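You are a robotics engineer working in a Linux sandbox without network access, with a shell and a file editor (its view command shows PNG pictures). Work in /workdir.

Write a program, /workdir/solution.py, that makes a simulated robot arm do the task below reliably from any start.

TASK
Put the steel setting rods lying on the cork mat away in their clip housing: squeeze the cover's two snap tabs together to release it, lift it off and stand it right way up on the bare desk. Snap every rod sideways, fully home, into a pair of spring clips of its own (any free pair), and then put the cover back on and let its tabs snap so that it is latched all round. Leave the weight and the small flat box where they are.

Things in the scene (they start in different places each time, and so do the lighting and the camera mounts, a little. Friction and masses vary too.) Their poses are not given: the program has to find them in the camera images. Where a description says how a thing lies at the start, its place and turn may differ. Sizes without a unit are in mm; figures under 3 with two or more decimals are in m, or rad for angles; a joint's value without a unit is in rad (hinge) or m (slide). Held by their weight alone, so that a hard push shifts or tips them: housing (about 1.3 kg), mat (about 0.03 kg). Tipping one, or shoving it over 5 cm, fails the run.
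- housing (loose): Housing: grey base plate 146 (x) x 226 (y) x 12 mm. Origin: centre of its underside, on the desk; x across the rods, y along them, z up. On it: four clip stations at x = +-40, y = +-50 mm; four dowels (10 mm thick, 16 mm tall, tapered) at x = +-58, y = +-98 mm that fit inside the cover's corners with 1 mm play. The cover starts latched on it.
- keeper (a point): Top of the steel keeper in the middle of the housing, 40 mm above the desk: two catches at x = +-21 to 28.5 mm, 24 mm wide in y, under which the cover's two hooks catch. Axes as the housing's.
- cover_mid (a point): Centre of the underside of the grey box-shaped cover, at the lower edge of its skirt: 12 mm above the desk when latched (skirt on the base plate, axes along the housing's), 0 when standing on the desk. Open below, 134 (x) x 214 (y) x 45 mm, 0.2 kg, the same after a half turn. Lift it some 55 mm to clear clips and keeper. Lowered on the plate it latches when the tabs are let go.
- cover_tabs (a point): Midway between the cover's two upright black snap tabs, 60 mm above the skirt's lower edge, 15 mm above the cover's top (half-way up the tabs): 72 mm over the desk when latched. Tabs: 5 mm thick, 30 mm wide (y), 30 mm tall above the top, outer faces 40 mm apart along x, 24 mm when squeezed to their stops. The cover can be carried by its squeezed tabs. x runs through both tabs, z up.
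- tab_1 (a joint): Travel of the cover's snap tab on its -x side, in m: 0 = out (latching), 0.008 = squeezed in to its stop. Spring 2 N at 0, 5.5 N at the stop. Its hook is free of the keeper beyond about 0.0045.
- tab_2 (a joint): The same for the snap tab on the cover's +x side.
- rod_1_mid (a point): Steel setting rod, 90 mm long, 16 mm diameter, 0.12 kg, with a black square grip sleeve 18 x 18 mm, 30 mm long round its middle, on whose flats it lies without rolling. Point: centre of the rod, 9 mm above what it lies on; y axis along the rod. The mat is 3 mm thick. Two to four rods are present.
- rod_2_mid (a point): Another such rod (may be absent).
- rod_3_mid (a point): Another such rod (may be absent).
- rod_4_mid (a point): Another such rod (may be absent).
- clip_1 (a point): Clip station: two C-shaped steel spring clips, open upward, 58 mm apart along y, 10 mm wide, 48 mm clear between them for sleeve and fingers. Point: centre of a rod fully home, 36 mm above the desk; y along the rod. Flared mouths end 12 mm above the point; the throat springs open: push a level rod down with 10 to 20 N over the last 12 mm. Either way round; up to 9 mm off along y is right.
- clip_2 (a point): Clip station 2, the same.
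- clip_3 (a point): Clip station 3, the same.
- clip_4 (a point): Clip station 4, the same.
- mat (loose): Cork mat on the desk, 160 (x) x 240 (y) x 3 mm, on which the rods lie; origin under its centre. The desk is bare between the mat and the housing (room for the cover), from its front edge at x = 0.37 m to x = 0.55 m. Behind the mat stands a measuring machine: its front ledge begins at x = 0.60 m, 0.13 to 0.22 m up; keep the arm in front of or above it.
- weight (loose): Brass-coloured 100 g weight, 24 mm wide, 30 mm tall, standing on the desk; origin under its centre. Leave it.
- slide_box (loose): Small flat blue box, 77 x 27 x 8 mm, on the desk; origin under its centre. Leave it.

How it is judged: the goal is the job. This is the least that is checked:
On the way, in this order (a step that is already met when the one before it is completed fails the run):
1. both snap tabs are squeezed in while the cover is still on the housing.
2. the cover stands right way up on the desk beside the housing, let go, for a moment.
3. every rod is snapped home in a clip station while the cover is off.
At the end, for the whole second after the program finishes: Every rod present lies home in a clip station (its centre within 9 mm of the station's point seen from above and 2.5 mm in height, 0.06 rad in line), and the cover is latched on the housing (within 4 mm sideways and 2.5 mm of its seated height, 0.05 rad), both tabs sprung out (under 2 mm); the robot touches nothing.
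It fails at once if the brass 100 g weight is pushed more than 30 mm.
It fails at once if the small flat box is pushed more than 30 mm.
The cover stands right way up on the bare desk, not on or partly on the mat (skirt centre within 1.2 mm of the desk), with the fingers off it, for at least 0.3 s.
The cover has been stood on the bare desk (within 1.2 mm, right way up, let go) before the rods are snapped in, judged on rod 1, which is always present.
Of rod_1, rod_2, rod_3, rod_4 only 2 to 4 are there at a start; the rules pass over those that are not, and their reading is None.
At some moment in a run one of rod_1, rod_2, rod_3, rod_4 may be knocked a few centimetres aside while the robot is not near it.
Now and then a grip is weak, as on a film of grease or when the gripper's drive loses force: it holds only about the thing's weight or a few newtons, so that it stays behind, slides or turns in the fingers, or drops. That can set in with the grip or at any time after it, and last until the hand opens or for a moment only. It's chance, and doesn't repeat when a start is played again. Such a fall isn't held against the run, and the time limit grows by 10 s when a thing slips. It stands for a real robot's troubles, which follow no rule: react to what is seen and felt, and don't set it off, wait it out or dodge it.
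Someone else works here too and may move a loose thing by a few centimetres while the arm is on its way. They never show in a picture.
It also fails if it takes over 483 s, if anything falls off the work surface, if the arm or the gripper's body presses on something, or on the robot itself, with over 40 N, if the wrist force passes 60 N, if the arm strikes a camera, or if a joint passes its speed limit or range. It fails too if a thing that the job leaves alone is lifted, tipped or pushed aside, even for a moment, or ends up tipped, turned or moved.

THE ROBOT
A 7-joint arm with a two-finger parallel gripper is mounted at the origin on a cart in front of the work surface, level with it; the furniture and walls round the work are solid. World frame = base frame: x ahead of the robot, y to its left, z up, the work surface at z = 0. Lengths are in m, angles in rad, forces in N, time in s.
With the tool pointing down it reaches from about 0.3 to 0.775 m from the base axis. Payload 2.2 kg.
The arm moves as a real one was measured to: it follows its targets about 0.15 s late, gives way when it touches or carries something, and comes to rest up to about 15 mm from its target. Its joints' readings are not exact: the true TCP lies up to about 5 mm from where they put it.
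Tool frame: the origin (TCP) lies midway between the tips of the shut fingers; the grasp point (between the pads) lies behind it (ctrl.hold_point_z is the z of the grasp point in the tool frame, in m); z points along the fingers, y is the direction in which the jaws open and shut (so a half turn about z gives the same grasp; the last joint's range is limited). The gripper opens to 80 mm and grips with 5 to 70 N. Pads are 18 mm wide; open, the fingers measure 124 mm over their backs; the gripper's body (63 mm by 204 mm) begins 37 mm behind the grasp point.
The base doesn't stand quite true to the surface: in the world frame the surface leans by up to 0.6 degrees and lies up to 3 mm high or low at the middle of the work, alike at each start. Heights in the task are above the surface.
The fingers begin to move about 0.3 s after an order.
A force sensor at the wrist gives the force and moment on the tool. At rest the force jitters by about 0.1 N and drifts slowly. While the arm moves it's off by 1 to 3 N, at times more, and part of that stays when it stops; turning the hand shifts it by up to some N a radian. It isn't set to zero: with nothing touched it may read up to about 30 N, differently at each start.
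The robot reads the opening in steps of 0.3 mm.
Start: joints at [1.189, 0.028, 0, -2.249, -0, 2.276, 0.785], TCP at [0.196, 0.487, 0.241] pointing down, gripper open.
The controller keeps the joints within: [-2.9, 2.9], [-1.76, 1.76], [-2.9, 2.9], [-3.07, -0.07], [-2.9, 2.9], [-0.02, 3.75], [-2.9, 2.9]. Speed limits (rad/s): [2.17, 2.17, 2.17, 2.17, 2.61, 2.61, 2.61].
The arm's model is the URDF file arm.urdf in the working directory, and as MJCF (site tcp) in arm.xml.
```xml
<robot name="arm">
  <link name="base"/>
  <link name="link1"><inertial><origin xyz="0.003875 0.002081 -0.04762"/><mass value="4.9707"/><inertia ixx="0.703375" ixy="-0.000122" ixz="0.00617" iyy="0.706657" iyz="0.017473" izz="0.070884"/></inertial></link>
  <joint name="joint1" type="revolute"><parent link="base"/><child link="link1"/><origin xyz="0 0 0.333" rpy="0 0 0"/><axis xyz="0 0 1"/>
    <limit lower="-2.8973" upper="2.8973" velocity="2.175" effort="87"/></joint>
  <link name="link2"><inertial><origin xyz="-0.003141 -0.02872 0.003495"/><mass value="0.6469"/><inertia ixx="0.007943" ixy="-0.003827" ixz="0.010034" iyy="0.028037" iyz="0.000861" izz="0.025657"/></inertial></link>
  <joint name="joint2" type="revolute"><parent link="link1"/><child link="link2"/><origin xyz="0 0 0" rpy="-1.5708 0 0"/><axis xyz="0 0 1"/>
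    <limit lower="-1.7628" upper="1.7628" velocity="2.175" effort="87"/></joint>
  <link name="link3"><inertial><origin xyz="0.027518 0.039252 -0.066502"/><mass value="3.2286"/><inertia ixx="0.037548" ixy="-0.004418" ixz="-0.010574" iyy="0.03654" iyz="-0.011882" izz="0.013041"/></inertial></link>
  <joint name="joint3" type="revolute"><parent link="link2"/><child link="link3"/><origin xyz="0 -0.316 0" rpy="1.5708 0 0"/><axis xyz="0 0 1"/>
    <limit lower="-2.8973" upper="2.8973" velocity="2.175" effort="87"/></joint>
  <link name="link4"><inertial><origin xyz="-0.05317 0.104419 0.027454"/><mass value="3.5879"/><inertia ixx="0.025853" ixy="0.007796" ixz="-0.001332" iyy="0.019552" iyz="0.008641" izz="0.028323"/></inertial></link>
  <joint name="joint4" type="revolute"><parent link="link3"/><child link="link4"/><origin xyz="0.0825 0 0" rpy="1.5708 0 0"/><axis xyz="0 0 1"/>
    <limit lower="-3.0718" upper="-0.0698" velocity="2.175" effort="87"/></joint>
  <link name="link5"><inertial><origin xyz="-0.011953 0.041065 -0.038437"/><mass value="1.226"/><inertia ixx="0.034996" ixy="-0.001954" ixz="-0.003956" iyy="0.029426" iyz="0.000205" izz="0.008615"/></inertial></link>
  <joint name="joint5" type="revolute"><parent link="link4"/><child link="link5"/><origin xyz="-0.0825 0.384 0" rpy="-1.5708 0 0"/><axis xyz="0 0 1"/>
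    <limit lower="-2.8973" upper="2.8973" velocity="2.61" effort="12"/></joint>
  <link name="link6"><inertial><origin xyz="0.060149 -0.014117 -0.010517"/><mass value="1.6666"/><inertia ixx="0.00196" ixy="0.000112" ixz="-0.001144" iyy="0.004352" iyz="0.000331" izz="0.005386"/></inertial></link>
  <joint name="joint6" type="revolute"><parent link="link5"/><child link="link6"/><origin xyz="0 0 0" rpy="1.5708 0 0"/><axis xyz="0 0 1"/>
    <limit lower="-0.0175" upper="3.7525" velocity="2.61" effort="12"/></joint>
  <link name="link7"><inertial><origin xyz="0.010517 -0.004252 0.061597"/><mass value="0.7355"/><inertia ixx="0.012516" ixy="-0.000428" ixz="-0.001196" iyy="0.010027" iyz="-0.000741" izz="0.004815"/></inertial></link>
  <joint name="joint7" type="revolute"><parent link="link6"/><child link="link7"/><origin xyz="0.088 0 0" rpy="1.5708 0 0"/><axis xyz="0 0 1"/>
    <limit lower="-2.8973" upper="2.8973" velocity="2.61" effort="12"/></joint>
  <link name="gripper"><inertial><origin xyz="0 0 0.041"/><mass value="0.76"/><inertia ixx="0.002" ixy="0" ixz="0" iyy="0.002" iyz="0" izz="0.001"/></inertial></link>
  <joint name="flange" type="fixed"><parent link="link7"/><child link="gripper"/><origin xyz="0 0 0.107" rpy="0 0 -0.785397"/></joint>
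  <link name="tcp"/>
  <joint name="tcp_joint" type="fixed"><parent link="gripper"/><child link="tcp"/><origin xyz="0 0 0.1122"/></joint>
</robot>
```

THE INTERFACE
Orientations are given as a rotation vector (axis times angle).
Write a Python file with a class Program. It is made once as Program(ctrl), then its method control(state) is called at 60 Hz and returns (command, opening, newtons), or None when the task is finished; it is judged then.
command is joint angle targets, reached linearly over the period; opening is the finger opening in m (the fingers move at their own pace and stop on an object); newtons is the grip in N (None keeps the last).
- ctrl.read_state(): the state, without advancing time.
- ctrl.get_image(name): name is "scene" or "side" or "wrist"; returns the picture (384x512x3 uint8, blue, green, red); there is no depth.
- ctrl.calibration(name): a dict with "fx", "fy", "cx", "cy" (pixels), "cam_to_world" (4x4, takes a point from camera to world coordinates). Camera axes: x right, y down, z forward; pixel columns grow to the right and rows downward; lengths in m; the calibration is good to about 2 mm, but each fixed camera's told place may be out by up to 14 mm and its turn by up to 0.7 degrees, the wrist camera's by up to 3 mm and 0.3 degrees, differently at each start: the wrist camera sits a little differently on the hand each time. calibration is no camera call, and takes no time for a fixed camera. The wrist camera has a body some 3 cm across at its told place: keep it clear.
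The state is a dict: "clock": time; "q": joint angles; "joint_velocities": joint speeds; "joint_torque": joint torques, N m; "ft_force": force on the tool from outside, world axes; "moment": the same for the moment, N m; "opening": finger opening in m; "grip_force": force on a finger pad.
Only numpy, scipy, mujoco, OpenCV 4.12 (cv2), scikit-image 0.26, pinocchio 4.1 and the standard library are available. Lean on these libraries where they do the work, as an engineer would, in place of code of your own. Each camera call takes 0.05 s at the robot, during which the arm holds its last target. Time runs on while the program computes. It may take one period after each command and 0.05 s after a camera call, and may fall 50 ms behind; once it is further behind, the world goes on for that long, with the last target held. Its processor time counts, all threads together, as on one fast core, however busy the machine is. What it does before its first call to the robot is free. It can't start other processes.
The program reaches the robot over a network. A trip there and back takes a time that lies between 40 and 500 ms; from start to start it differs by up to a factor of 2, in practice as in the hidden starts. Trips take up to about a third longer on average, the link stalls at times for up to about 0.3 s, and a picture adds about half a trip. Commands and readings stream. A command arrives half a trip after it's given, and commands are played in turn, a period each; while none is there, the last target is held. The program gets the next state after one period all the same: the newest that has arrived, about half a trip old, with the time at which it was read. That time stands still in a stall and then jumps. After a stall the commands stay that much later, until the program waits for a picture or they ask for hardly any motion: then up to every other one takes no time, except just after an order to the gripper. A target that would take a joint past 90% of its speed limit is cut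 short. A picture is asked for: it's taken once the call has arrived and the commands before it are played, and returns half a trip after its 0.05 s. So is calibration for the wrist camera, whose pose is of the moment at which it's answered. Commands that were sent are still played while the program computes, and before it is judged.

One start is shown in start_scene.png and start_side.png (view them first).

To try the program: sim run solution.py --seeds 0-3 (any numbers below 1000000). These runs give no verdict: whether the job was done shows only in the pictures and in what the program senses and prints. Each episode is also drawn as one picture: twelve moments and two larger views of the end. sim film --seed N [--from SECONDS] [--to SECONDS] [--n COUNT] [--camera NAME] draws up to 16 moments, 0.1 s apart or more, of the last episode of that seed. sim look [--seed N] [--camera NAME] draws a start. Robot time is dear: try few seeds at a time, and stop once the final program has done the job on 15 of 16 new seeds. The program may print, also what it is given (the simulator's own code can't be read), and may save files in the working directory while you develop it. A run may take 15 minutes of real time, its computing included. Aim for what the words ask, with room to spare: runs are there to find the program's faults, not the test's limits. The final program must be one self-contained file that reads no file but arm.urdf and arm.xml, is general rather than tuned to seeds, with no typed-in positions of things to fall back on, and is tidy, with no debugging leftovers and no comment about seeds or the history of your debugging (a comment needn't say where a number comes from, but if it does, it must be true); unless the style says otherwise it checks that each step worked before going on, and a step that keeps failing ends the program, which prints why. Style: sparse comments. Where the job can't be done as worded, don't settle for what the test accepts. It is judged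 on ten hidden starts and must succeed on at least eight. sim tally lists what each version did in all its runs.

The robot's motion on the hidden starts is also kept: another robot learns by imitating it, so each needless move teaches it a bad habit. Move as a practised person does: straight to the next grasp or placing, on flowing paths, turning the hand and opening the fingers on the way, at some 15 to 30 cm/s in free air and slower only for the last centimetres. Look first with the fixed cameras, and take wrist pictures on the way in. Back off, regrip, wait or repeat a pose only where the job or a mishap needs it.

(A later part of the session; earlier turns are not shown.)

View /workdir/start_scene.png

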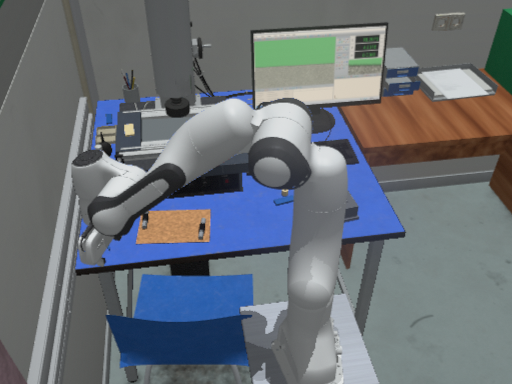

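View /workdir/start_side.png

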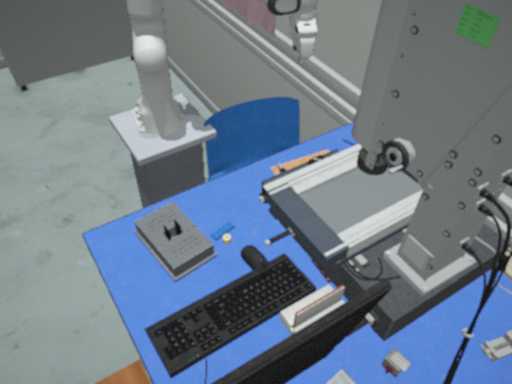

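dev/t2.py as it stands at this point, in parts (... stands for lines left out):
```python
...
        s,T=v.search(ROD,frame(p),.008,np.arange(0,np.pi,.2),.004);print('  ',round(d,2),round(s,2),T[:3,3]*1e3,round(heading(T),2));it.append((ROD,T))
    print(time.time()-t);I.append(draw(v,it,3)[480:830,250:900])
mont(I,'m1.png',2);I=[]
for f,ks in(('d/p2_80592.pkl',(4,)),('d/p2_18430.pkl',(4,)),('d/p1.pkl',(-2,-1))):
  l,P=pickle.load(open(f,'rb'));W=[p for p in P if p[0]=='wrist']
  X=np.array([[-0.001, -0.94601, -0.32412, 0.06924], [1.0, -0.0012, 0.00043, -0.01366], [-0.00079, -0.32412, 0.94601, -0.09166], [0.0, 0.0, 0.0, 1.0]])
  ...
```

```bash
cd /workdir; cat > solution.py <<'E'
"""Put the setting rods away in their clip housing: cover off, rods in, cover on."""

import cv2
import mujoco
import numpy as np
from scipy.optimize import least_squares
from scipy.spatial.transform import Rotation
from skimage.feature import peak_local_max

cv2.setNumThreads(1)

DT = 1 / 60
TRIES = 4
CRUISE, NEAR, CREEP = 0.27, 0.17, 0.07
TURN_RATE = 1.4
FINGER_DELAY = 0.3
CARRY_Z = 0.115

DESK_LEAN = np.array([0.0015, -0.0085])
BARE_DESK_X = (0.37, 0.55)
LEDGE_X, LEDGE_END_Y, LEDGE_UNDERSIDE = 0.60, 0.0, 0.13

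ROD_WEIGHT, COVER_WEIGHT = 1.2, 2.0
ROD_GRIP, TAB_GRIP, LOOSE_GRIP = 55, 25, 5
ROD_OPENING, TAB_OPENING = 0.038, 0.056
ROD_HELD, TABS_SQUEEZED = (0.012, 0.021), (0.017, 0.028)
ROD_TIP_DEPTH, TAB_TIP_HEIGHT = 0.005, 0.053
PLATE_TOP = 0.012
STATIONS = [(x, y, 0.036) for x in (-0.04, 0.04) for y in (-0.05, 0.05)]


class Failure(Exception):
    pass


# ---------------------------------------------------------------- geometry

def frame(xyz=(0, 0, 0), yaw=0.0):
    T = np.eye(4)
    T[:2, :2] = [[np.cos(yaw), -np.sin(yaw)], [np.sin(yaw), np.cos(yaw)]]
    T[:3, 3] = xyz
    return T


def apply(T, points):
    return np.asarray(points) @ T[:3, :3].T + T[:3, 3]


def between(A, B):
    """Frame B as seen from frame A."""
    return np.linalg.inv(A) @ B


def heading(T):
    return np.arctan2(T[1, 0], T[0, 0])


def wrap(angle, period=2 * np.pi):
    return (angle + period / 2) % period - period / 2


def apart(A, B):
    return np.linalg.norm(A[:2, 3] - B[:2, 3])


def nudged(T, delta):
    """T shifted by delta[:3] and turned about its own origin by the rotation vector delta[3:]."""
    out = T.copy()
    out[:3, 3] += delta[:3]
    out[:3, :3] = cv2.Rodrigues(np.asarray(delta[3:], float))[0] @ T[:3, :3]
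    return out


def on_desk(xy, yaw=0.0, height=0.0):
    """A frame level with the desk, which leans a little in the robot's frame."""
    z = DESK_LEAN[0] * xy[1] - DESK_LEAN[1] * (xy[0] - 0.53) + height
    return nudged(frame((xy[0], xy[1], z), yaw), [0, 0, 0, *DESK_LEAN, 0])


def over_desk(T):
    return between(on_desk(T[:2, 3]), T)


def tilt(T):
    return np.arccos(np.clip(T[2, 2], -1, 1))


def hand_frame(pose):
    """A hand pose is (x, y, z, lean about world x, lean about world y, yaw)."""
    return nudged(frame(pose[:3], pose[5]) @ np.diag([1.0, -1, -1, 1]), [0, 0, 0, pose[3], pose[4], 0])


def hand_pose(T, near_yaw):
    axis = np.cross([0, 0, -1], T[:3, 2])
    sine = np.linalg.norm(axis)
    lean = axis * np.arcsin(min(sine, 1)) / max(sine, 1e-9)
    yaw = heading(nudged(T, np.r_[0, 0, 0, -lean]))
    return np.r_[T[:3, 3], lean[:2], near_yaw + wrap(yaw - near_yaw)]


def in_hand(along, depth, pitch=0.0):
    """Tool-frame pose of a thing that lies lengthwise between the jaws."""
    T = np.array([[0, 1, 0, 0], [1, 0, 0, 0], [0, 0, -1, 0], [0, 0, 0, 1.0]])
    return nudged(T, [along, 0, depth, 0, pitch, 0])


def raised(pose, by):
    return pose + [0, 0, by, 0, 0, 0]


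def at_height(pose, z):
    return raised(pose, z - pose[2])


def backed_off(pose, by):
    return pose - np.r_[by * hand_frame(pose)[:3, 2], 0, 0, 0]


def box(kind, x, y, z):
    """A convex part: its look and its corners. Sizes are (low, high) or a half width, in mm."""
    x, y, z = [v if isinstance(v, tuple) else (-v, v) for v in (x, y, z)]
    return kind, np.array([(a, b, c) for a in x for b in y for c in z]) / 1000


def cylinder(kind, radius, ends):
    turn = np.linspace(0, 2 * np.pi, 24, endpoint=False)
    return kind, np.array([(radius * np.cos(a), b, radius * np.sin(a)) for a in turn for b in ends]) / 1000


def cover_parts(z):
    return [box("grey", 67, 107, (z, z + 45))] + [box("black", x, 15, (z + 45, z + 75)) for x in ((-20, -15), (15, 20))]


PLATE = [box("grey", 73, 113, (0, 12))]
CLIP_FEET = [box("black", (x - 12, x + 12), (y - 5, y + 5), (12, 27)) for x in (-40, 40) for y in (-79, -21, 21, 79)]
COVER = cover_parts(0)
CLOSED = cover_parts(12) + PLATE
MAT = [box("cork", 80, 120, (2.9, 3))]
ROD = [cylinder("ring", 8, [-19]), cylinder("ring", 8, [19]), box("black", 9, 15, 9),
       cylinder("steel", 8, (-45, -15)), cylinder("steel", 8, (15, 45))]
HAND_BODY = box("grey", 32, 102, (-112, -46))[1]


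# ---------------------------------------------------------------- motion

class Arm:
    """Kinematics, and the target offsets that cancel the soft servo's lag, friction and give."""

    CART_STIFFNESS = np.array([750, 750, 750, 15, 15, 15.0])
    CART_DAMPING = np.array([37, 37, 37, 2, 2, 2.0])
    JOINT_STIFFNESS = np.array([40, 30, 50, 25, 35, 25, 10.0])
    JOINT_DAMPING = np.array([4, 6, 5, 5, 3, 2, 1.0])
    FRICTION = np.array([0.7, 1.15, 0.7, 0.9, 0.7, 0.88, 0.48])
    TORQUE_BIAS = np.array([0, -1.35, 0, 0.4, 0, 0, 0])
    READING_OFFSET = np.array([0, -1.6, 2, 2.2, 24.1, -12.3, 7]) / 1000
    SOLVED = [0, 1, 3, 4, 5, 6]

    def __init__(self):
        self.model = mujoco.MjModel.from_xml_path("arm.xml")
        self.data = mujoco.MjData(self.model)
        self.flange = self.model.body("gripper").id

    def fk(self, q):
        self.data.qpos[:] = q + self.READING_OFFSET
        mujoco.mj_kinematics(self.model, self.data)
        mujoco.mj_comPos(self.model, self.data)
        T = np.eye(4)
        T[:3, :3] = self.data.site_xmat[0].reshape(3, 3)
        T[:3, 3] = self.data.site_xpos[0]
        return T

    def jacobian(self, point):
        J = np.zeros((6, 7))
        mujoco.mj_jac(self.model, self.data, J[:3], J[3:], np.array(point), self.flange)
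        return J

    def ik(self, goal, q):
        q = q.copy()
        for _ in range(2):
            T = self.fk(q)
            turn = Rotation.from_matrix(goal[:3, :3] @ T[:3, :3].T).as_rotvec()
            J = self.jacobian(T[:3, 3])[:, self.SOLVED]
            q[self.SOLVED] += np.linalg.solve(J, np.r_[goal[:3, 3] - T[:3, 3], turn])
        return q

    def target(self, q, speed, acceleration, lift):
        """Joint target that makes the arm follow q while its TCP pulls upward with `lift` newtons."""
        T = self.fk(q)
        J = self.jacobian(self.data.xpos[self.flange])
        stiffness = J.T * self.CART_STIFFNESS @ J + np.diag(self.JOINT_STIFFNESS)
        damping = J.T * self.CART_DAMPING @ J + np.diag(self.JOINT_DAMPING)
        torque = np.zeros(7)
        mujoco.mj_crb(self.model, self.data)
        mujoco.mj_mulM(self.model, self.data, torque, acceleration)
        torque += damping @ speed + self.FRICTION * np.tanh(speed / 0.004) + self.TORQUE_BIAS
        torque += self.jacobian(T[:3, 3])[2] * lift
        return q + np.linalg.solve(stiffness, torque)


def ledge_overlap(pose, camera):
    """How far the hand must draw back in x to keep its body, wrist and camera off the machine's ledge."""
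    points = apply(hand_frame(pose), np.vstack([HAND_BODY, (0, 0, -0.125), (0, 0, -0.2), camera]))
    radius = np.r_[np.zeros(len(HAND_BODY)), 0.046, 0.05, 0.025]
    beside = np.maximum(LEDGE_END_Y - points[:, 1] - radius, 0)
    below = np.clip(LEDGE_UNDERSIDE - 0.006 - points[:, 2] - radius, 0, 0.015)
    return np.max(points[:, 0] + radius - (LEDGE_X - 0.006) - 1.5 * beside - 2.5 * below)


def timed_path(start, legs, camera, blend):
    """Poses at 60 Hz through (pose, speed) legs, bent round the ledge, corners rounded over `blend` seconds."""
    poses, times = [start], [0.0]
    for goal, speed in legs:
        count = int(np.linalg.norm((goal - start) * [1, 1, 1, 0.1, 0.1, 0.1]) / 0.015) + 2
        for pose in np.linspace(start, goal, count)[1:]:
            pose[0] -= max(ledge_overlap(pose, camera), 0)
            step = pose - poses[-1]
            times.append(times[-1] + max(np.linalg.norm(step[:3]) / speed, np.linalg.norm(step[3:]) / TURN_RATE, 1e-6))
            poses.append(pose)
        start = goal
    window = np.hanning(int(blend / DT) + 2)[1:-1]
    clock = np.arange(-blend, times[-1] + blend + DT, DT)
    return np.column_stack([np.convolve(np.interp(clock, times, column), window / window.sum(), "valid")
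                            for column in np.transpose(poses)])


# ---------------------------------------------------------------- vision

def ramp(value, low, high):
    return np.clip((value - low) / (high - low), 0, 1)


def sample(layer, pixels):
    return cv2.remap(layer, pixels.astype(np.float32), None, cv2.INTER_LINEAR)


def step_down(profile):
    return (profile[:, :-6] + profile[:, 1:-5] + profile[:, 2:-4]
            - profile[:, 4:-2] - profile[:, 5:-1] - profile[:, 6:]) / 3


class View:
    """One picture with its camera; finds things by laying their parts' outlines on it."""

    def __init__(self, image, calibration, camera):
        self.image = image.astype(np.float32)
        self.focal = np.array([calibration["fx"], calibration["fy"]])
        self.centre = np.array([calibration["cx"], calibration["cy"]])
        self.camera = camera
        blue, green, red = cv2.split(self.image)
        top, low = np.maximum(np.maximum(blue, green), red), np.minimum(np.minimum(blue, green), red)
        grey = 1 - ramp((top - low) / (top + 20), 0.15, 0.4)
        self.tone = np.log(top + 8)
        self.maps = {"grey": grey, "steel": grey, "cork": ramp((red - blue) / (top + 20), 0.0, 0.3),
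                     "black": 1 - ramp(self.tone, 3.2, 5.2) + 0.4 * grey}
        self.free = np.ones(image.shape[:2], np.float32)

    def local(self, points):
        return (points - self.camera[:3, 3]) @ self.camera[:3, :3]

    def project(self, points):
        p = self.local(points)
        return p[..., :2] / np.maximum(p[..., 2:], 1e-3) * self.focal + self.centre

    def scale(self, point):
        return self.focal[0] / self.local(point)[2]

    def on_level(self, pixel, z):
        ray = self.camera[:3, :3] @ np.r_[(pixel - self.centre) / self.focal, 1]
        return self.camera[:3, 3] + ray * (z - self.camera[2, 3]) / ray[2]

    def hide(self, points, margin=4):
        hull = cv2.convexHull(np.clip(self.project(points), -3000, 3000).astype(np.int32))
        cv2.fillConvexPoly(self.free, hull, 0)
        cv2.polylines(self.free, [hull], True, 0, 2 * margin)

    def ring_points(self, points, T):
        world = apply(T, points)
        sight = self.camera[:3, 3] - world
        outward = world - world.mean(axis=0)
        facing = (sight * outward).sum(1) > 0.45 * np.linalg.norm(sight, axis=1) * np.linalg.norm(outward, axis=1)
        tangent = self.project(np.roll(world, 1, axis=0)) - self.project(np.roll(world, -1, axis=0))
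        normals = tangent[:, ::-1] * [1, -1] / (np.linalg.norm(tangent, axis=1, keepdims=True) + 1e-9)
        return points[facing], normals[facing]

    def outline(self, parts, T, spacing):
        """For each part in sight: its index, outline points in the thing's frame, and outward image normals."""
        pixels = [self.project(apply(T, corners)).astype(np.float32) for _, corners in parts]
        hulls = [cv2.convexHull(p, returnPoints=False).ravel() for p in pixels]
        ranges = [np.linalg.norm(self.local(apply(T, corners.mean(axis=0)))) for _, corners in parts]
        for i, (kind, corners) in enumerate(parts):
            if kind == "ring":
                points, normals = self.ring_points(corners, T)
            else:
                a, b = hulls[i], np.roll(hulls[i], -1)
                side = pixels[i][b] - pixels[i][a]
                length = np.linalg.norm(side, axis=1) + 1e-6
                ends = np.cumsum(length)
                along = np.linspace(1e-3, ends[-1], int(np.clip(ends[-1] / spacing, 8, 300)), endpoint=False)
                k = np.minimum(np.searchsorted(ends, along), len(a) - 1)
                points = corners[b[k]] + ((ends[k] - along) / length[k])[:, None] * (corners[a[k]] - corners[b[k]])
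                normals = (side / length[:, None])[k][:, ::-1] * [1, -1]
                at = self.project(apply(T, points)) + normals
                keep = np.ones(len(k), bool)
                for j, (other, _) in enumerate(parts):
                    if j != i and other != "ring" and (kind != "black" or ranges[j] < ranges[i]):
                        hull = pixels[j][hulls[j]]
                        edge, to = np.roll(hull, -1, axis=0) - hull, at[:, None] - hull
                        keep &= (edge[:, 0] * to[..., 1] < edge[:, 1] * to[..., 0]).any(axis=1)
                points, normals = points[keep], normals[keep]
            if len(points):
                yield i, points, normals

    def search(self, parts, guess, reach, yaws, step):
        """Grid search round `guess` for the pose whose outline best parts the thing's colour from the rest."""
        parts = [part for part in parts if part[0] != "ring"]
        xs, ys = (step * np.arange(-round(r / step), round(r / step) + 1) for r in np.broadcast_to(reach, 2))
        shifts = np.array([(x, y, 0) for x in xs for y in ys])
        pitch = step * self.scale(guess[:3, 3])
        best = (-np.inf, guess)
        for yaw in yaws:
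            T = nudged(guess, [0, 0, 0, 0, 0, yaw])
            score, count = 0, 0
            for i, points, normals in self.outline(parts, T, max(3, 2 * pitch)):
                at = self.project(apply(T, points) + shifts[:, None])
                inner, outer = at - 0.6 * pitch * normals, at + 0.6 * pitch * normals
                layer = self.maps[parts[i][0]]
                seen = sample(self.free, inner) * sample(self.free, outer)
                score += (seen * (sample(layer, inner) - sample(layer, outer))).sum(axis=1)
                count += len(points)
            k = np.argmax(score)
            if score[k] / count > best[0]:
                best = (score[k] / count, nudged(T, np.r_[shifts[k], 0, 0, 0]))
        return best

    def edges(self, kind, at, normals, reach):
        """Along each normal: the sub-pixel offset of the edge, whether in sight, whether found."""
        offsets = np.arange(-reach - 3, reach + 4)
        line = at[:, None] + offsets[:, None] * normals[:, None]
        free, tone = sample(self.free, line) > 0.99, sample(self.tone, line)
        if kind == "ring":
            strength = 1.2 * (np.minimum(tone[:, :-6], tone[:, 6:]) - tone[:, 3:-3])
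        else:
            strength = step_down(sample(self.maps[kind], line))
        if kind == "steel":
            strength += np.minimum(2 * np.abs(step_down(tone)), 0.5)
        strength *= free[:, :-6] & free[:, 6:]
        k = np.argmax(strength * (1 - 0.3 * np.abs(offsets[3:-3]) / reach), axis=1)
        rows = np.arange(len(k))
        colour = sample(self.image, line)[rows[:, None], k[:, None] + np.arange(7)]
        if kind == "ring":
            depth = np.maximum(colour[:, ::6, 1].min(axis=1, keepdims=True) - colour[..., 1], 1e-3)
            shift = offsets[k] + depth @ np.arange(7) / depth.sum(axis=1)
        else:
            change = colour[:, 0] - colour[:, 6]
            inside = np.einsum("ijk,ik->ij", colour - colour[:, 6:], change) / ((change ** 2).sum(1)[:, None] + 1)
            shift = offsets[k] + np.clip(inside, 0, 1).sum(axis=1) - 0.5
        return shift, free[:, reach] & free[:, reach + 6], strength[rows, k] > 0.33

    def fit(self, parts, guess, slack, reaches=(12, 6, 3), spacing=4):
        """Pose that lays the outline on the edges, and the matched share of each part (0 if out of sight).

        `slack` is how far the guess is expected to be out in each of x, y, z and the three turns.
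        """
        slack, x = np.array(slack), np.zeros(6)
        for reach in reaches:
            T = nudged(guess, x * slack)
            rows, seen = [np.empty((0, 7))], np.zeros(len(parts))
            for i, points, normals in self.outline(parts, T, spacing):
                at = self.project(apply(T, points))
                shift, visible, found = self.edges(parts[i][0], at, normals, reach)
                target = (at * normals).sum(axis=1) + shift
                rows.append(np.column_stack([points, normals, target, np.full(len(at), i)])[visible & found])
                seen[i] = visible.sum()
            rows = np.vstack(rows)
            if len(rows) < 12:
                return guess, np.zeros(len(parts))

            def residuals(x):
                at = self.project(apply(nudged(guess, x * slack), rows[:, :3]))
                return np.r_[(at * rows[:, 3:5]).sum(axis=1) - rows[:, 5], np.repeat(x / 4, 16)]

            result = least_squares(residuals, x, loss="cauchy", f_scale=reach / 4, max_nfev=6)
            x = result.x
        matched = np.bincount(rows[:, 6].astype(int), np.abs(result.fun[:len(rows)]) < 1.3, len(parts))
        return nudged(guess, x * slack), matched / np.maximum(seen, 4)

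    def dark_spots(self, near):
        """Pixels at the middle of dark patches the size of a rod's sleeve at `near`."""
        scale = self.scale(near)
        shrink = max(1, int(scale * 0.002))
        dark = cv2.resize(self.maps["black"] * self.free, None, fx=1 / shrink, fy=1 / shrink,
                          interpolation=cv2.INTER_AREA)
        scale /= shrink
        blobs = cv2.GaussianBlur(dark, (0, 0), 0.006 * scale) - cv2.GaussianBlur(dark, (0, 0), 0.016 * scale)
        peaks = peak_local_max(blobs, max(2, int(0.008 * scale)), threshold_abs=0.12, exclude_border=False)
        return (peaks[:, ::-1] + 0.5) * shrink - 0.5


def slack(height, lean):
    return 0.03, 0.03, height, lean, lean, 0.3


def fit_from_afar(view, parts, guess, reach, yaws, step):
    """Place and turn on the desk of a thing seen by a fixed camera, and the matched share of its first part."""
    _, T = view.search(parts, guess, reach, yaws, step)
    T, match = view.fit(parts, T, slack(1e-4, 1e-4), (6, 3, 2), 2)
    return T, match[0]


def correct_mount(view, opening):
    """The wrist camera's place on the hand, put right from the fingertips' corners in a tool-frame view."""
    corners = np.array([(0.0065, side * (opening / 2 - 0.0009), 0) for side in (-1, 1)])
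    found = []
    for side, (u, v) in zip((-1, 1), view.project(corners)):
        for reach in (24, 8, 3):
            top = np.array([(u + side * k, v) for k in range(18, 30)])
            v -= np.median(view.edges("black", top, np.tile([0, -1.0], (len(top), 1)), reach)[0])
            inner = np.array([(u, v + k) for k in range(5, 14)])
            u -= side * np.median(view.edges("black", inner, np.tile([-side, 0.0], (len(inner), 1)), reach)[0])
        found.append((u, v))
    result = least_squares(lambda shift: (view.project(corners - shift) - found).ravel(), np.zeros(3))
    plausible = np.abs(result.fun).max() < 2.5 and np.abs(result.x).max() < 0.006
    return nudged(view.camera, np.r_[result.x, 0, 0, 0]) if plausible else view.camera


def is_rod(match):
    return min(match[:2]) > 0.45 and match[2] > 0.35 or max(match[:2]) > 0.6 and np.mean(match[2:]) > 0.6


def finger_room(rod, others):
    """Gap between the sleeve's sides and the nearest other rod that lies where the fingers go."""
    axis = np.outer(np.linspace(-0.045, 0.045, 31), [0, 1, 0])
    room = 1.0
    for other in others:
        if other is not rod:
            points = apply(between(rod, other), axis)
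            beside = (np.abs(points[:, 1]) < 0.012) & (points[:, 2] > -0.015)
            room = min(room, np.abs(points[beside, 0]).min(initial=1.0) - 0.018)
    return room


# ---------------------------------------------------------------- the job

class Program:
    def __init__(self, ctrl):
        self.ctrl = ctrl
        self.arm = Arm()
        self.state = ctrl.read_state()
        self.pose = np.zeros(6)
        self.adopt_state()
        self.command = self.q.copy()
        self.opening, self.grip, self.lift = 0.08, TAB_GRIP, 0.0
        self.lens = self.mount = None
        self.housing = self.cover = self.mat = None
        self.side_errors = []
        self.filled = set()
        self.rods_known = 0
        self.script = self.job()

    def control(self, state):
        self.state = state
        try:
            next(self.script)
        except StopIteration:
            return None
        except Failure as failure:
            print(f"Stopped: {failure}")
            return None
        return self.command, self.opening, self.grip

    def job(self):
        self.survey()
        yield from self.take_cover_off()
        yield from self.stow_rods()
        yield from self.put_cover_on()
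        print(f"Done: {len(self.filled)} rods clipped in, cover latched.")

    # ---- senses

    def hand(self):
        return self.arm.fk(self.state["q"])

    def adopt_state(self):
        self.q = self.state["q"].copy()
        self.pose = hand_pose(self.hand(), self.pose[5])

    def catch_up(self):
        """Wait until every command has been played; the state is then that of the arm at its last target."""
        self.ctrl.calibration("wrist")
        self.state = self.ctrl.read_state()

    def look(self, name):
        calibration = self.ctrl.calibration(name)
        view = View(self.ctrl.get_image(name), calibration, calibration["cam_to_world"])
        self.state = self.ctrl.read_state()
        return view

    def look_wrist(self):
        for _ in range(TRIES):
            image = self.ctrl.get_image("wrist")
            self.state = self.ctrl.read_state()
            if np.abs(self.state["joint_velocities"]).max() < 0.03:
                break
        self.adopt_state()
        hand, half = self.hand(), 1000 * self.state["opening"] / 2
        view = View(image, self.lens, hand @ self.mount)
        for side in (-1, 1):
            tip = box("grey", 7.5, (side * (half - 1), side * (half + 13)), (-1, 0))[1]
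            root = box("grey", 11, (side * (half - 1), side * (half + 28)), (-46, -30))[1]
            view.hide(apply(hand, np.vstack([tip, root])))
        return view

    def gripping(self, limits):
        return limits[0] < self.state["opening"] < limits[1]

    def survey(self):
        view = self.look("side")
        self.housing, match = fit_from_afar(view, CLOSED, on_desk((0.55, 0)), (0.14, 0.42), np.arange(16) * np.pi / 16,
                                            0.012)
        if match < 0.4:
            raise Failure("the side camera does not show the housing")
        image = self.ctrl.get_image("wrist")
        self.lens = self.ctrl.calibration("wrist")
        self.state = self.ctrl.read_state()
        told = between(self.arm.fk(self.state["q"] - Arm.READING_OFFSET), self.lens["cam_to_world"])
        self.mount = correct_mount(View(image, self.lens, told), self.state["opening"])

    def find_mat(self, view):
        mat, match = fit_from_afar(view, MAT, on_desk((0.5, 0.1)), (0.1, 0.4), np.arange(12) * np.pi / 12, 0.015)
        if match > 0.4:
            self.mat = mat
        elif self.mat is None:
            raise Failure("the scene camera does not show the mat")

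    def rods_on_mat(self):
        """Rough poses, from the scene camera, of the rods on or just beside the mat."""
        view = self.look("scene")
        self.find_mat(view)
        rods = []
        for pixel in view.dark_spots(self.mat[:3, 3]):
            spot = frame(view.on_level(pixel, 0.012))
            if (np.abs(between(self.mat, spot)[:2, 3]) < (0.11, 0.16)).all() and spot[0, 3] < LEDGE_X:
                score, rod = view.search(ROD, spot, 0.004, np.arange(16) * np.pi / 16, 0.004)
                if score > 0.25 and all(apart(rod, other) > 0.014 for other in rods):
                    rods.append(rod)
        return rods

    def loose_rods(self, view, near):
        """Rods in a wrist view that are not home in a station."""
        rods = []
        for pixel in view.dark_spots(near[:3, 3]):
            spot = frame(view.on_level(pixel, 0.02))
            if spot[0, 3] < BARE_DESK_X[0] + 0.005:
                continue
            on_things = any((np.abs(between(T, spot)[:2, 3]) < (0.09, 0.13)).all() for T in (self.housing, self.cover))
            fits = []
            for level in (0.022, 0.048) if on_things else (0.0115,):
                guess = on_desk(view.on_level(pixel, level + 0.004), 0, level)
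                score, rod = view.search(ROD, guess, 0.006, np.arange(12) * np.pi / 12, 0.003)
                if score > 0.1:
                    fits.append(view.fit(ROD, rod, slack(0.01, 0.05) if on_things else slack(0.001, 0.003), (9, 5, 3)))
            rod, match = max(fits, key=lambda fit: fit[1].sum(), default=(None, np.zeros(len(ROD))))
            if is_rod(match) and all(apart(rod, other) > 0.012 for other in rods):
                rods.append(rod)
        return [rod for rod in rods if not any(self.is_home(rod, k) for k in self.filled)]

    def station(self, k):
        return self.housing @ frame(STATIONS[k])

    def is_home(self, rod, k):
        offset = between(self.station(k), rod)
        return (np.abs(offset[:3, 3]) < (0.003, 0.0085, 0.005)).all() and abs(offset[0, 1]) < 0.06

    def refine_housing(self, view):
        _, guess = view.search(PLATE + CLIP_FEET, self.housing, 0.055, np.arange(-4, 5) * 0.07, 0.005)
        housing, match = view.fit(PLATE, guess, slack(1e-4, 1e-4))
        if match[0] > 0.6:
            self.housing = housing
        return match[0] > 0.6

    def housing_from_side(self, hidden=()):
        view = self.look("side")
        for points in hidden:
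            view.hide(points, 5)
        housing, match = fit_from_afar(view, PLATE, self.housing, 0.07, np.arange(-4, 5) * 0.07, 0.007)
        return housing if match > 0.5 else None

    def note_side_error(self, seen):
        if seen is not None:
            turn = wrap(heading(self.housing) - heading(seen), np.pi)
            self.side_errors.append(np.r_[self.housing[:3, 3] - seen[:3, 3], 0, 0, turn])

    # ---- movement

    def hold(self, seconds, lift=None):
        """Stay put while the upward pull changes to `lift`."""
        for self.lift in np.linspace(self.lift, self.lift if lift is None else lift, round(seconds / DT) + 1)[1:]:
            self.command = self.arm.target(self.q, np.zeros(7), np.zeros(7), self.lift)
            yield

    def move(self, *legs, blend=0.45, lift=None, close=False, alarm=None):
        """Run through (pose, speed) legs without stopping; False if `alarm` cut the move short.

        The upward pull changes to `lift` towards the end; with `close` the fingers start shutting on arrival.
        """
        path = timed_path(self.pose, legs, self.mount[:3, 3], blend)
        last = len(path) - 1
        lifts = (self.lift, self.lift if lift is None else lift)
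        speed, index, pace, stopping = np.zeros(7), 0.0, 1.0, False
        while index < last and pace > 0:
            stopping = stopping or (alarm is not None and alarm())
            pace -= DT / 0.25 * stopping
            index = min(index + pace, last)
            whole = min(int(index), last - 1)
            self.pose = path[whole] + (index - whole) * (path[whole + 1] - path[whole])
            left = (last - index) * DT
            self.lift = np.interp(left, (0.05, 0.45), lifts[::-1])
            if close and not stopping and left < FINGER_DELAY + 0.05:
                self.opening = 0.0
            q = self.arm.ik(hand_frame(self.pose), self.q)
            new_speed = (q - self.q) / DT
            self.command = self.arm.target(q, new_speed, (new_speed - speed) / DT, self.lift)
            self.q, speed = q, new_speed
            yield
        yield from self.hold(0.05)
        return not stopping

    def pushed(self, newtons):
        """An alarm for the upward force on the hand rising by `newtons` from now."""
        rest = self.state["ft_force"][2]
        return lambda: self.state["ft_force"][2] - rest > newtons

    def pose_for(self, T, held):
        """Hand pose that brings the held thing to T, either way round, with the least turning that is safe."""
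        options = []
        for half_turn in (0, np.pi):
            pose = hand_pose(T @ frame(yaw=half_turn) @ np.linalg.inv(held), 0)
            wrist = wrap(np.pi / 4 + np.arctan2(pose[1], pose[0]) - pose[5])
            pose[5] = np.pi / 4 + np.arctan2(pose[1], pose[0]) - wrist
            overlap = max(ledge_overlap(raised(pose, 0.03), self.mount[:3, 3]), 0)
            options.append((abs(pose[5] - self.pose[5]) + 200 * overlap + 100 * (abs(wrist) > 2.75), pose))
        return min(options, key=lambda option: option[0])[1]

    def over_to(self, goal, z=CARRY_Z):
        """Legs that rise to `z`, cross over and end at `goal`."""
        legs = [(goal, CRUISE)]
        distance = np.linalg.norm(goal[:2] - self.pose[:2])
        if goal[2] < z and distance > 0.06:
            legs.insert(0, (at_height(goal + (self.pose - goal) * 0.03 / distance, z), CRUISE))
        if self.pose[2] < z - 0.01:
            clear = at_height(self.pose, min(self.pose[2] + 0.055, z))
            onward = at_height(self.pose + (goal - self.pose) * min(0.06 / (distance + 1e-6), 0.5), z)
            legs[:0] = [(clear, NEAR), (onward, CRUISE)]
        return legs

    def finish_grip(self):
        """Wait for the closing fingers to come to rest."""
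        recent = []
        for _ in range(int(3 / DT)):
            recent = recent[-3:] + [self.state["opening"]]
            if np.ptp(recent) < 0.0004 and len(recent) > 3 and (self.state["grip_force"] > 1.5 or recent[-1] < 0.003):
                break
            yield
        self.adopt_state()

    def let_go(self, opening):
        self.opening = opening
        yield from self.hold(FINGER_DELAY - 0.05, lift=0.0)

    def finish_opening(self):
        for _ in range(int(3 / DT)):
            if self.state["opening"] > self.opening - 0.008:
                break
            yield
        self.adopt_state()

    def held_pose(self, T):
        """Where a thing that lay at T is in the hand, now that the jaws have centred and squared it."""
        offset = between(self.hand(), T)
        return in_hand(offset[0, 3], offset[2, 3], np.arctan2(-offset[0, 2], -offset[2, 2]))

    # ---- cover

    def find_cover(self, guess, height=0.085):
        """Go above the cover's tabs and measure it; returns whether it lies latched on the housing."""
        self.opening = TAB_OPENING
        for attempt in range(TRIES):
            wide = attempt % 2 == 1
            hover = self.pose_for(on_desk(guess[:2, 3], heading(guess), guess[2, 3]), in_hand(0, TAB_TIP_HEIGHT))
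            yield from self.move(*self.over_to(raised(hover, 0.2 if wide else height)))
            view = self.look_wrist()
            cover, match, latched = self.measure_cover(view, guess, wide)
            if match > 0.55:
                self.cover = cover
                return latched
            if wide:
                guess, _ = fit_from_afar(self.look("side"), COVER, on_desk((0.52, -0.1), 0, 0.015), (0.14, 0.3),
                                         np.arange(16) * np.pi / 16, 0.012)
        raise Failure("the cover cannot be found lying right way up")

    def measure_cover(self, view, guess, wide):
        yaws = np.arange(-9, 9) * np.pi / 18 if wide else np.arange(-4, 5) * 0.07
        fits = []
        for parts, base, levels in ((CLOSED, PLATE_TOP, [0]), (COVER, 0, [0])):
            if parts is CLOSED and apart(guess, self.housing) > 0.09:
                continue
            start = on_desk(guess[:2, 3], heading(guess))
            _, T = view.search(parts, start, 0.09 if wide else 0.055, yaws, 0.008 if wide else 0.005)
            T, match = view.fit(parts, T, slack(0.002, 0.002))
            quality = min(match[0], match[1:3].mean() + 0.2)
            latched = parts is CLOSED and quality > 0.7 and match[1:3].min() > 0.45
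            fits.append((T @ frame((0, 0, base)), quality, latched))
            if quality > 0.7:
                if latched:
                    self.housing = T
                return fits[-1]
        for level in (0.015, 0.035, 0.055):
            _, T = view.search(COVER, on_desk(guess[:2, 3], heading(guess), level), 0.08, yaws, 0.008)
            T, match = view.fit(COVER, T, slack(0.03, 0.3), (24, 16, 12, 6, 3))
            fits.append((T, (match[0] + match[1:3].sum()) / 3 + 0.1, False))
        return max(fits, key=lambda fit: fit[1])

    def reach_for_tabs(self):
        """Go down round the tabs and start squeezing; False if the fingers ran into something."""
        self.grip = TAB_GRIP
        grasp = self.pose_for(self.cover, in_hand(0, TAB_TIP_HEIGHT))
        return (yield from self.move((backed_off(grasp, 0.035), NEAR), (grasp, CREEP + 0.02), close=True,
                                     alarm=self.pushed(10)))

    def carry_cover(self, *legs, lift=None):
        """Lift the cover clear and take it along `legs`; notes where it fell if the tabs slip out."""
        def slipped():
            if self.state["opening"] > TABS_SQUEEZED[0]:
                self.cover = self.hand() @ held
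            return self.state["opening"] < TABS_SQUEEZED[0]

        held = between(self.hand(), self.cover)
        self.lift = COVER_WEIGHT
        yield from self.move(*legs, lift=lift, alarm=slipped)
        return not slipped()

    def cover_place(self):
        """The middle of the bare desk between housing and mat, the cover's long side along the desk's edge."""
        housing_edge = apply(self.housing, PLATE[0][1])[:, 1].max()
        mat_edge = apply(self.mat, MAT[0][1])[:, 1].min()
        if mat_edge - housing_edge < 0.214 + 0.03:
            raise Failure("no room for the cover between the housing and the mat")
        return on_desk((np.mean(BARE_DESK_X) - 0.003, (housing_edge + mat_edge) / 2))

    def stand_cover(self, held):
        """Carry the gripped cover to the bare desk and let go; True if it was felt to land there flat."""
        place = self.cover_place()
        down = self.pose_for(place, held)
        if abs(wrap(down[5] - np.pi / 2)) > 1 and abs(np.pi / 2 - self.pose[5]) < abs(down[5] - self.pose[5]) + 0.7:
            down = hand_pose(hand_frame(down) @ held @ frame(yaw=np.pi) @ np.linalg.inv(held), np.pi / 2)
        top = max(self.pose[2] + 0.075, down[2] + 0.07)
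        arrived = yield from self.carry_cover(
            (raised(self.pose, 0.02), CREEP + 0.02), (at_height(self.pose, top), NEAR),
            (at_height(down + (self.pose - down) * 0.1, top), CRUISE), (raised(down, 0.05), CRUISE),
            (raised(down, 0.015), NEAR), (raised(down, -0.001), CREEP - 0.02), lift=-2.0)
        if arrived:
            self.catch_up()
            arrived = self.gripping(TABS_SQUEEZED) and abs(self.hand()[2, 3] - down[2]) < 0.003
            self.cover = place if self.state["opening"] > TABS_SQUEEZED[0] else self.cover
        yield from self.let_go(TAB_OPENING)
        return arrived

    def stands_on_desk(self):
        offset = over_desk(self.cover)
        return apart(self.cover, self.cover_place()) < 0.02 and abs(offset[2, 3]) < 0.003 and tilt(offset) < 0.012 \
            and abs(wrap(heading(self.cover), np.pi)) < 0.1

    def take_cover_off(self):
        guess = self.housing @ frame((0, 0, PLATE_TOP))
        for attempt in range(TRIES + 1):
            yield from self.find_cover(guess)
            if self.mat is not None and self.stands_on_desk():
                return
            if attempt == TRIES:
                break
            if (yield from self.reach_for_tabs()):
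                self.find_mat(self.look("scene"))
                yield from self.finish_grip()
                if self.gripping(TABS_SQUEEZED) and (yield from self.stand_cover(self.held_pose(self.cover))):
                    return
            yield from self.let_go(TAB_OPENING)
            yield from self.finish_opening()
            guess = self.cover
        raise Failure("the cover could not be lifted off and stood on the desk")

    def seat_cover(self, held):
        """Carry the gripped cover over the housing and press it down on the plate; True if it is felt seated."""
        seat = self.pose_for(self.housing @ frame((0, 0, PLATE_TOP)), held)
        hover = raised(seat, 0.068)
        top = max(hover[2], self.pose[2] + 0.06)
        if not (yield from self.carry_cover((at_height(self.pose, top - 0.02), NEAR),
                                            (at_height(self.pose + (hover - self.pose) * 0.1, top), CRUISE),
                                            (hover, CRUISE))):
            return False
        hand = hand_frame(self.pose)
        seen = self.housing_from_side([apply(hand @ held, COVER[0][1]), apply(hand, HAND_BODY)])
        self.adopt_state()
        if not self.gripping(TABS_SQUEEZED):
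            return False
        if seen is not None and self.side_errors:
            seen = nudged(seen, np.median(self.side_errors, axis=0))
            if apart(seen, self.housing) > 0.006:
                self.housing = seen
                seat = self.pose_for(seen @ frame((0, 0, PLATE_TOP)), held)
                yield from self.move((raised(seat, 0.065), NEAR))
        yield from self.move((raised(seat, 0.05), NEAR), (raised(seat, 0.022), NEAR - 0.05), (seat, CREEP - 0.025),
                             lift=-5.0, alarm=self.pushed(18))
        self.catch_up()
        return self.gripping(TABS_SQUEEZED) and self.hand()[2, 3] - seat[2] < 0.003

    def put_cover_on(self):
        for attempt in range(TRIES + 1):
            if (yield from self.find_cover(self.cover, 0.075)):
                return
            if attempt == TRIES:
                break
            from_desk = self.stands_on_desk() or (attempt == 0 and tilt(over_desk(self.cover)) < 0.02)
            if (yield from self.reach_for_tabs()):
                if from_desk:
                    self.note_side_error(self.housing_from_side())
                yield from self.finish_grip()
            held = self.held_pose(self.cover)
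            if self.gripping(TABS_SQUEEZED) and from_desk and (yield from self.seat_cover(held)):
                self.cover = self.housing @ frame((0, 0, PLATE_TOP))
            elif TABS_SQUEEZED[0] < self.state["opening"] < 0.045:
                self.adopt_state()
                self.cover = self.hand() @ held
                if (yield from self.stand_cover(held)):
                    yield from self.finish_opening()
                    yield from self.stow_rods()
                    continue
            yield from self.let_go(TAB_OPENING)
            yield from self.finish_opening()
        raise Failure("the cover would not latch on the housing")

    # ---- rods

    def rod_grasp(self, rod):
        """Hand pose for a rod, leaning back only as far as the machine's ledge demands."""
        for lean in np.arange(0, 0.36, 0.05):
            for pitch in (lean, -lean):
                pose = self.pose_for(rod, in_hand(0, -ROD_TIP_DEPTH, pitch))
                if max(ledge_overlap(raised(pose, z), self.mount[:3, 3]) for z in (0, 0.03)) < 0:
                    return pose
        raise Failure("a rod lies too close to the measuring machine")

    def find_rod(self, guess, wide=False):
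        """Go above `guess`; returns the best rod to take there with the room beside it, or None."""
        self.opening = ROD_OPENING
        level = on_desk(guess[:2, 3], heading(guess), guess[2, 3])
        hover = self.pose_for(nudged(level, [0.012, 0, 0, 0, 0, 0]), in_hand(0, 0)) - [0.012, 0, 0, 0, 0, 0]
        yield from self.move(*self.over_to(at_height(hover, 0.22 if wide else max(0.105, hover[2] + 0.07))))
        view = self.look_wrist()
        if apart(guess, self.housing) < 0.12:
            self.refine_housing(view)
        rods = self.loose_rods(view, guess)
        self.rods_known = max(self.rods_known, len(self.filled) + len(rods))
        rooms = [finger_room(rod, rods) for rod in rods]
        return min(zip(rods, rooms), key=lambda pair: apart(pair[0], guess) + (pair[1] < 0.02), default=None)

    def pick_rod(self, rod, room):
        """Grip the rod by its sleeve; returns its pose in the hand, or None."""
        self.opening = np.clip(0.018 + 2 * (room - 0.017), 0.024, ROD_OPENING)
        self.grip = ROD_GRIP
        grasp = self.rod_grasp(rod)
        if (yield from self.move((backed_off(grasp, 0.03), NEAR), (grasp, CREEP + 0.01), close=True,
                                 alarm=self.pushed(10))):
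            seen = self.housing_from_side() if apart(rod, self.housing) > 0.25 else None
            yield from self.finish_grip()
            if self.gripping(ROD_HELD):
                return self.held_pose(rod), seen
        return None, None

    def rod_as_held(self, view, held):
        """The rod's pose in the hand as the wrist camera shows it, or None if it has slid or turned too far."""
        camera, view.camera = view.camera, self.mount
        rod, match = view.fit(ROD, held, (0.004, 0.0005, 0.002, 0.003, 0.05, 0.003), (16, 8, 3))
        view.camera = camera
        moved = between(held, rod)
        if max(match[:2]) < 0.5 or tilt(moved) > 0.15 or np.abs(moved[:3, 3]).max() > 0.006:
            return None
        return nudged(held, [rod[0, 3] - held[0, 3], 0, 0, 0, 0, 0])

    def lay_rod_down(self, held):
        """Lay a badly held rod on the emptiest spot of the mat; the loosened grip lets it swing level."""
        others = self.rods_on_mat()
        spots = [apply(self.mat, (x, y, 0)) for x in (-0.03, 0.0, 0.03) for y in np.arange(-4, 5) * 0.02]
        spot = max((s for s in spots if s[0] < LEDGE_X - 0.08),
                   key=lambda s: min([0.07] + [abs(s[1] - other[1, 3]) for other in others]) - 0.01 * s[1])
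        place = on_desk(spot, np.pi / 2, 0.012)
        down = self.pose_for(place, in_hand(0, -ROD_TIP_DEPTH))
        yield from self.move(*self.over_to(raised(down, 0.05), CARRY_Z + 0.025))
        self.grip = LOOSE_GRIP
        yield from self.move((raised(down, 0.003), CREEP - 0.03), alarm=self.pushed(8))
        return place

    def clip_rod(self, rod, held, seen):
        """Carry the gripped rod to a free station and snap it in; if that fails, returns where it should lie."""
        def dropped():
            if self.state["opening"] > ROD_HELD[0]:
                last[:] = self.hand() @ held
            return self.state["opening"] < ROD_HELD[0]

        last = rod.copy()
        k = min(set(range(len(STATIONS))) - self.filled, key=lambda k: apart(self.station(k), rod))
        self.lift = ROD_WEIGHT
        for hover_z in (CARRY_Z, 0.2):
            hover = at_height(self.pose_for(self.station(k), held), hover_z)
            if not (yield from self.move(*self.over_to(hover), alarm=dropped)):
                return on_desk(last[:2, 3], heading(last), 0.02)
            view = self.look_wrist()
            if dropped():
                return self.station(k)
            in_fingers = self.rod_as_held(view, held)
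            if in_fingers is None:
                return (yield from self.lay_rod_down(held))
            view.hide(apply(self.hand() @ held, box("grey", 10, 47, 10)[1]))
            if self.refine_housing(view):
                break
        else:
            raise Failure("the wrist camera does not show the housing")
        self.note_side_error(seen)

        home = self.pose_for(self.station(k), in_fingers)
        rest = self.state["ft_force"][2]
        yield from self.move((raised(home, 0.034), NEAR), (raised(home, 0.014), CREEP), (home, CREEP - 0.03),
                             lift=-15.0, alarm=self.pushed(35))
        for push in (22.0, 29.0, None):
            yield from self.hold(0.1)
            self.catch_up()
            short = self.hand()[2, 3] - home[2]
            if short < 0.0025 or push is None:
                break
            yield from self.hold(0.3, lift=-push)
        if abs(short) < 0.003 and self.state["ft_force"][2] - rest > 8 and self.gripping(ROD_HELD):
            self.filled.add(k)
            return None
        return self.station(k)

    def check_stations(self):
        """Look at the whole housing; stations whose rod is not home count as free again."""
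        above = self.pose_for(self.housing, in_hand(-0.015, 0.165))
        self.opening = TAB_OPENING
        yield from self.move(*self.over_to(above))
        view = self.look_wrist()
        if not self.refine_housing(view):
            raise Failure("the wrist camera does not show the housing")
        for k in sorted(self.filled):
            rod, match = view.fit(ROD, self.station(k), (0.001, 0.005, 0.005, 0.01, 0.01, 0.01), (9, 5, 3))
            if not (max(match[:2]) > 0.45 and self.is_home(rod, k)):
                self.filled.remove(k)
                return self.station(k)
        return None

    def stow_rods(self):
        """Clip in rods until none is left and all are seen home. Starts as the fingers open."""
        stray, setbacks, empty_spots = None, 0, []
        while setbacks < 2 * TRIES:
            places = [(stray, False), (stray, True)] if stray is not None else []
            if stray is None and len(self.filled) < len(STATIONS):
                rods = [rod for rod in self.rods_on_mat() if all(apart(rod, spot) > 0.02 for spot in empty_spots)]
                rods.sort(key=lambda rod: rod[0, 3] + 0.2 * rod[1, 3] + (finger_room(rod, rods) < 0.02))
                places = [(rod, False) for rod in rods]
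            if len(self.filled) < max(self.rods_known, 2):
                places += [(on_desk(T[:2, 3], np.pi / 2), True) for T in (self.mat, self.cover, self.housing)]
            yield from self.finish_opening()

            found = None
            for guess, wide in places:
                found = yield from self.find_rod(guess, wide)
                if found is not None and wide:
                    found = yield from self.find_rod(found[0])
                if found is not None:
                    break
                empty_spots.append(guess)
            if found is None:
                if len(self.filled) < max(self.rods_known, 2):
                    raise Failure("a rod is missing and cannot be found")
                stray = yield from self.check_stations()
                if stray is None:
                    return
            else:
                held, seen = yield from self.pick_rod(*found)
                stray = found[0] if held is None else (yield from self.clip_rod(found[0], held, seen))
                yield from self.let_go(ROD_OPENING)
            setbacks += stray is not None
        raise Failure("the rods keep failing to snap home")
E
cat > dev/run.py <<'E'
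import pickle,time,sys,traceback
exec(open('/workdir/solution.py').read())
np.set_printoptions(precision=1,suppress=True,linewidth=200)
Base=Program;CUR=[None]
class Ctl:
    def __init__(s,c): s.c=c;s.pics=[];s.cal={}
    def read_state(s): return s.c.read_state()
    def calibration(s,n): s.cal[n]=s.c.calibration(n);return s.cal[n]
    def get_image(s,n):
        i=s.c.get_image(n);s.pics.append((n,i,s.c.read_state()));return i
_fit=View.fit
def fit(v,parts,guess,*a,**k):
    T,m=_fit(v,parts,guess,*a,**k);P=CUR[0]
    nm={id(ROD):'ROD',id(PLATE):'PLATE',id(COVER):'COVER',id(CLOSED):'CLOSED',id(MAT):'MAT'}.get(id(parts),'?')
    P.fits.append((len(P.ctrl.pics)-1,nm,guess,T,m,v.camera.copy(),v.free>0))
    P.say('   fit',len(P.ctrl.pics)-1,P.ctrl.pics[-1][0],nm,T[:3,3]*1e3,T[:2,2]*1e3,round(heading(T),3),(m*100).astype(int));return T,m
View.fit=fit
import inspect
class Program(Base):
    def __init__(s,c):
        CUR[0]=s;s.log=[];s.fits=[];s.text=[];s.fn='/workdir/d/r_%d'%(time.time_ns()//1000%10**7);print(s.fn)
        Base.__init__(s,Ctl(c))
    def say(s,*a): s.text.append('%6.2f '%s.state['clock']+' '.join(map(str,a)))
    def catch_up(s):
        Base.catch_up(s);s.say('   sync err',(hand_pose(s.hand(),s.pose[5])-s.pose)*1e3,'F',s.state['ft_force'],'o',round(s.state['opening'],4))
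    def adopt_state(s):
        p=s.pose;Base.adopt_state(s);s.say('   adopt err',(s.pose-p)*1e3,'at',s.pose*1e3,'F',s.state['ft_force'],'o',round(s.state['opening'],4),round(s.state['grip_force'],1))
    def control(s,st):
        try: r=Base.control(s,st)
        except Exception: traceback.print_exc(file=sys.stdout);r=None
        s.log.append((st,s.q.copy(),s.command.copy(),s.pose.copy(),s.lift,s.opening))
        if r is None:
            pickle.dump(dict(log=s.log,pics=s.ctrl.pics,cal=s.ctrl.cal,fits=s.fits,mount=s.mount),open(s.fn+'.pkl','wb'));open(s.fn+'.txt','w').write('\n'.join(s.text)+'\nmount %s\n'%(s.mount[:3,3]*1e3))
        return r
def wrapg(n,f):
    def g(s,*a,**k):
        s.say(n);r=yield from f(s,*a,**k)
        s.say(n,'->',r if isinstance(r,(bool,np.bool_,type(None))) else r[:3,3]*1e3 if isinstance(r,np.ndarray) else '..');return r
    return g
for n,f in list(vars(Base).items()):
    if inspect.isgeneratorfunction(f) and n not in('hold','move','job','let_go','finish_opening','finish_grip'): setattr(Program,n,wrapg(n,f))
_r=Base.rods_on_mat
def rom(s):
    r=_r(s);s.say('scene rods',[tuple((T[:2,3]*1e3).round().astype(int).tolist()) for T in r]);return r
Program.rods_on_mat=rom
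E
cat > dev/t3.py <<'E'
import sys,pickle,glob,time;sys.path.insert(0,'dev');sys.path.insert(0,'.')
from solution import *
np.set_printoptions(precision=1,suppress=True,linewidth=200)
A=Arm();P=Program.__new__(Program);P.mat=None;P.filled=set();P.housing=P.cover=frame((.5,-.3,0))
for f in sorted(glob.glob('d/p0*')):
    D=pickle.load(open(f,'rb'));i,c=D['wrist'];X=between(A.fk(D['st']['q']-A.READING_OFFSET),c['cam_to_world'])
    print((correct_mount(View(i,c,X),.0805)-X)[:3,3]*1e3)
    i,c=D['scene'];P.look=lambda n:View(i,c,c['cam_to_world']);t=time.time();print([T[:2,3]*1e3 for T in P.rods_on_mat()],time.time()-t)
_f=View.fit
def fit(v,*a):
    T,m=_f(v,*a);print('    ',T[:3,3]*1e3,round(heading(T),3),(m*100).astype(int));return T,m
View.fit=fit
for f,ks in(('d/p2_80592.pkl',(4,)),('d/p2_18430.pkl',(4,)),('d/p1.pkl',(-3,-2,-1))):
  l,Q=pickle.load(open(f,'rb'));W=[p for p in Q if p[0]=='wrist']
  for k in ks:
    n,i,c,st=W[k];v=View(i,c,A.fk(st['q'])@X);v.free[305:]=0;t=time.time();print(len(P.loose_rods(v,frame((.5,.3,.01)))),time.time()-t)
E
python3 dev/t3.py
```

```text
[ 4.1  0.2 -2.4]
[array([527.1, 266. ]), array([470. , 333.4]), array([455.8, 209.5]), array([527. , 396.8]), array([425.8, 333.2]), array([486. , 273.5]), array([415.6, 208.5]), array([485.8, 398.2])] 0.2001030445098877
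[ 2.   2.1 -0.3]
[array([509.7, 328.8]), array([505.9, 206.2]), array([567.8, 395.6]), array([468.2, 322.4]), array([526.6, 396.6]), array([452.1, 206.2])] 0.12309980392456055
[ 1.4 -1.3  1.2]
[array([515.8, 252.2]), array([527.3, 378.4]), array([458. , 317.8]), array([450.4, 190.5]), array([485.9, 378.1])] 0.14809679985046387
[-0.5 -0.4  1.7]
[array([477.8, 347.8]), array([484.3, 215.6]), array([538.1, 282.7]), array([545.5, 409.2]), array([429.6, 349.6]), array([496.3, 281.7]), array([503.4, 406.1]), array([443.3, 214.3])] 0.17372727394104004
[-2.4 -1.  -0.6]
[array([545.3, 251. ]), array([548.4, 384.6]), array([489.2, 262.6]), array([506.4, 383.6])] 0.11654114723205566
[-0.6 -0.3 -1.9]
[array([453.3, 325.3]), array([509.6, 261. ]), array([502.6, 384.8]), array([468.2, 259.1]), array([454. , 376.4])] 0.1592710018157959
     [496.2 196.3  11.7] 1.562 [100 100  51 100 100]
     [559.  391.3  12.4] 1.544 [ 0 87 62  0 88]
     [501.6 320.8  12.9] 1.726 [100  87  79 100  92]
     [514.5 387.9  12.1] 1.732 [ 0  0 14 54 22]
     [459.8 192.9  10.9] 1.757 [62 25  5 39  0]
     [464.3 315.9  11.3] 1.676 [87  0 22 38  0]
2 0.23581862449645996
     [534.  251.9  11.3] 1.388 [100 100  81 100  96]
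     [534.9 384.   11.9] 1.544 [100 100  45 100 100]
     [474.9 320.   11.5] 1.567 [100 100  85 100  90]
     [465.2 192.8  10.9] 1.519 [100 100  45 100  80]
     [502.3 381.   11.7] 1.578 [25  0 38 44  6]
     [441.9 317.9  11.4] 1.589 [25  0 44 39  3]
     [490.7 262.1  11.6] 1.295 [ 0  0 14 41 25]
4 0.2587113380432129
     [534.8 386.4  12.2] 1.598 [ 87  87  64 100  79]
     [463.  327.   11.7] 1.495 [100 100  84 100  85]
     [523.4 258.8  12.7] 1.423 [100 100  83  85 100]
     [461.  195.9  11.3] 1.352 [100 100  81  96 100]
     [491.  186.8  10.9] 1.369 [ 0  0 53 39 46]
     [492.6 326.8  11.9] 1.499 [ 0  0 50  4 53]
     [496.8 382.   11.8] 1.762 [100   0  15  50   8]
     [419.1 327.4  11.2] 1.623 [ 0  0 21 44 22]
     [418.2 201.7  10.7] 1.507 [ 0  0 14 53 18]
     [485.7 263.9  12.2] 1.397 [100   0  29  31   7]
     [381.6 281.   10.1] 0.0 [ 0  0  0 43 38]
4 0.3696627616882324
     [523.7 259.1  12. ] 1.426 [  0 100  95   0 100]
     [463.  327.5  11.3] 1.497 [  0 100  86  81  92]
     [535.  387.7  11.8] 1.617 [  0 100  45   0  84]
     [460.7 196.1  12.1] 1.35 [100 100  47  91 100]
     [490.7 190.6  11.2] 1.305 [ 0  0 11 29 54]
     [482.6 377.8  12.1] 1.866 [ 0  0  4 28 10]
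     [496.  327.4  12. ] 1.495 [ 0  0 37 11 57]
     [416.1 327.2  11.2] 1.647 [ 0  0  8 45  0]
     [423.1 198.8  11.9] 1.624 [25  0 11 21 17]
     [486.8 263.8  10.9] 1.395 [100   0  28  45  11]
3 0.34757232666015625
     [463.3 328.1  10.7] 1.498 [  0 100  80  92  78]
     [460.7 195.8  11.7] 1.346 [  0 100  38 100 100]
     [429.8 327.2  10.5] 1.524 [12  0 45 39  0]
2 0.14634466171264648
```

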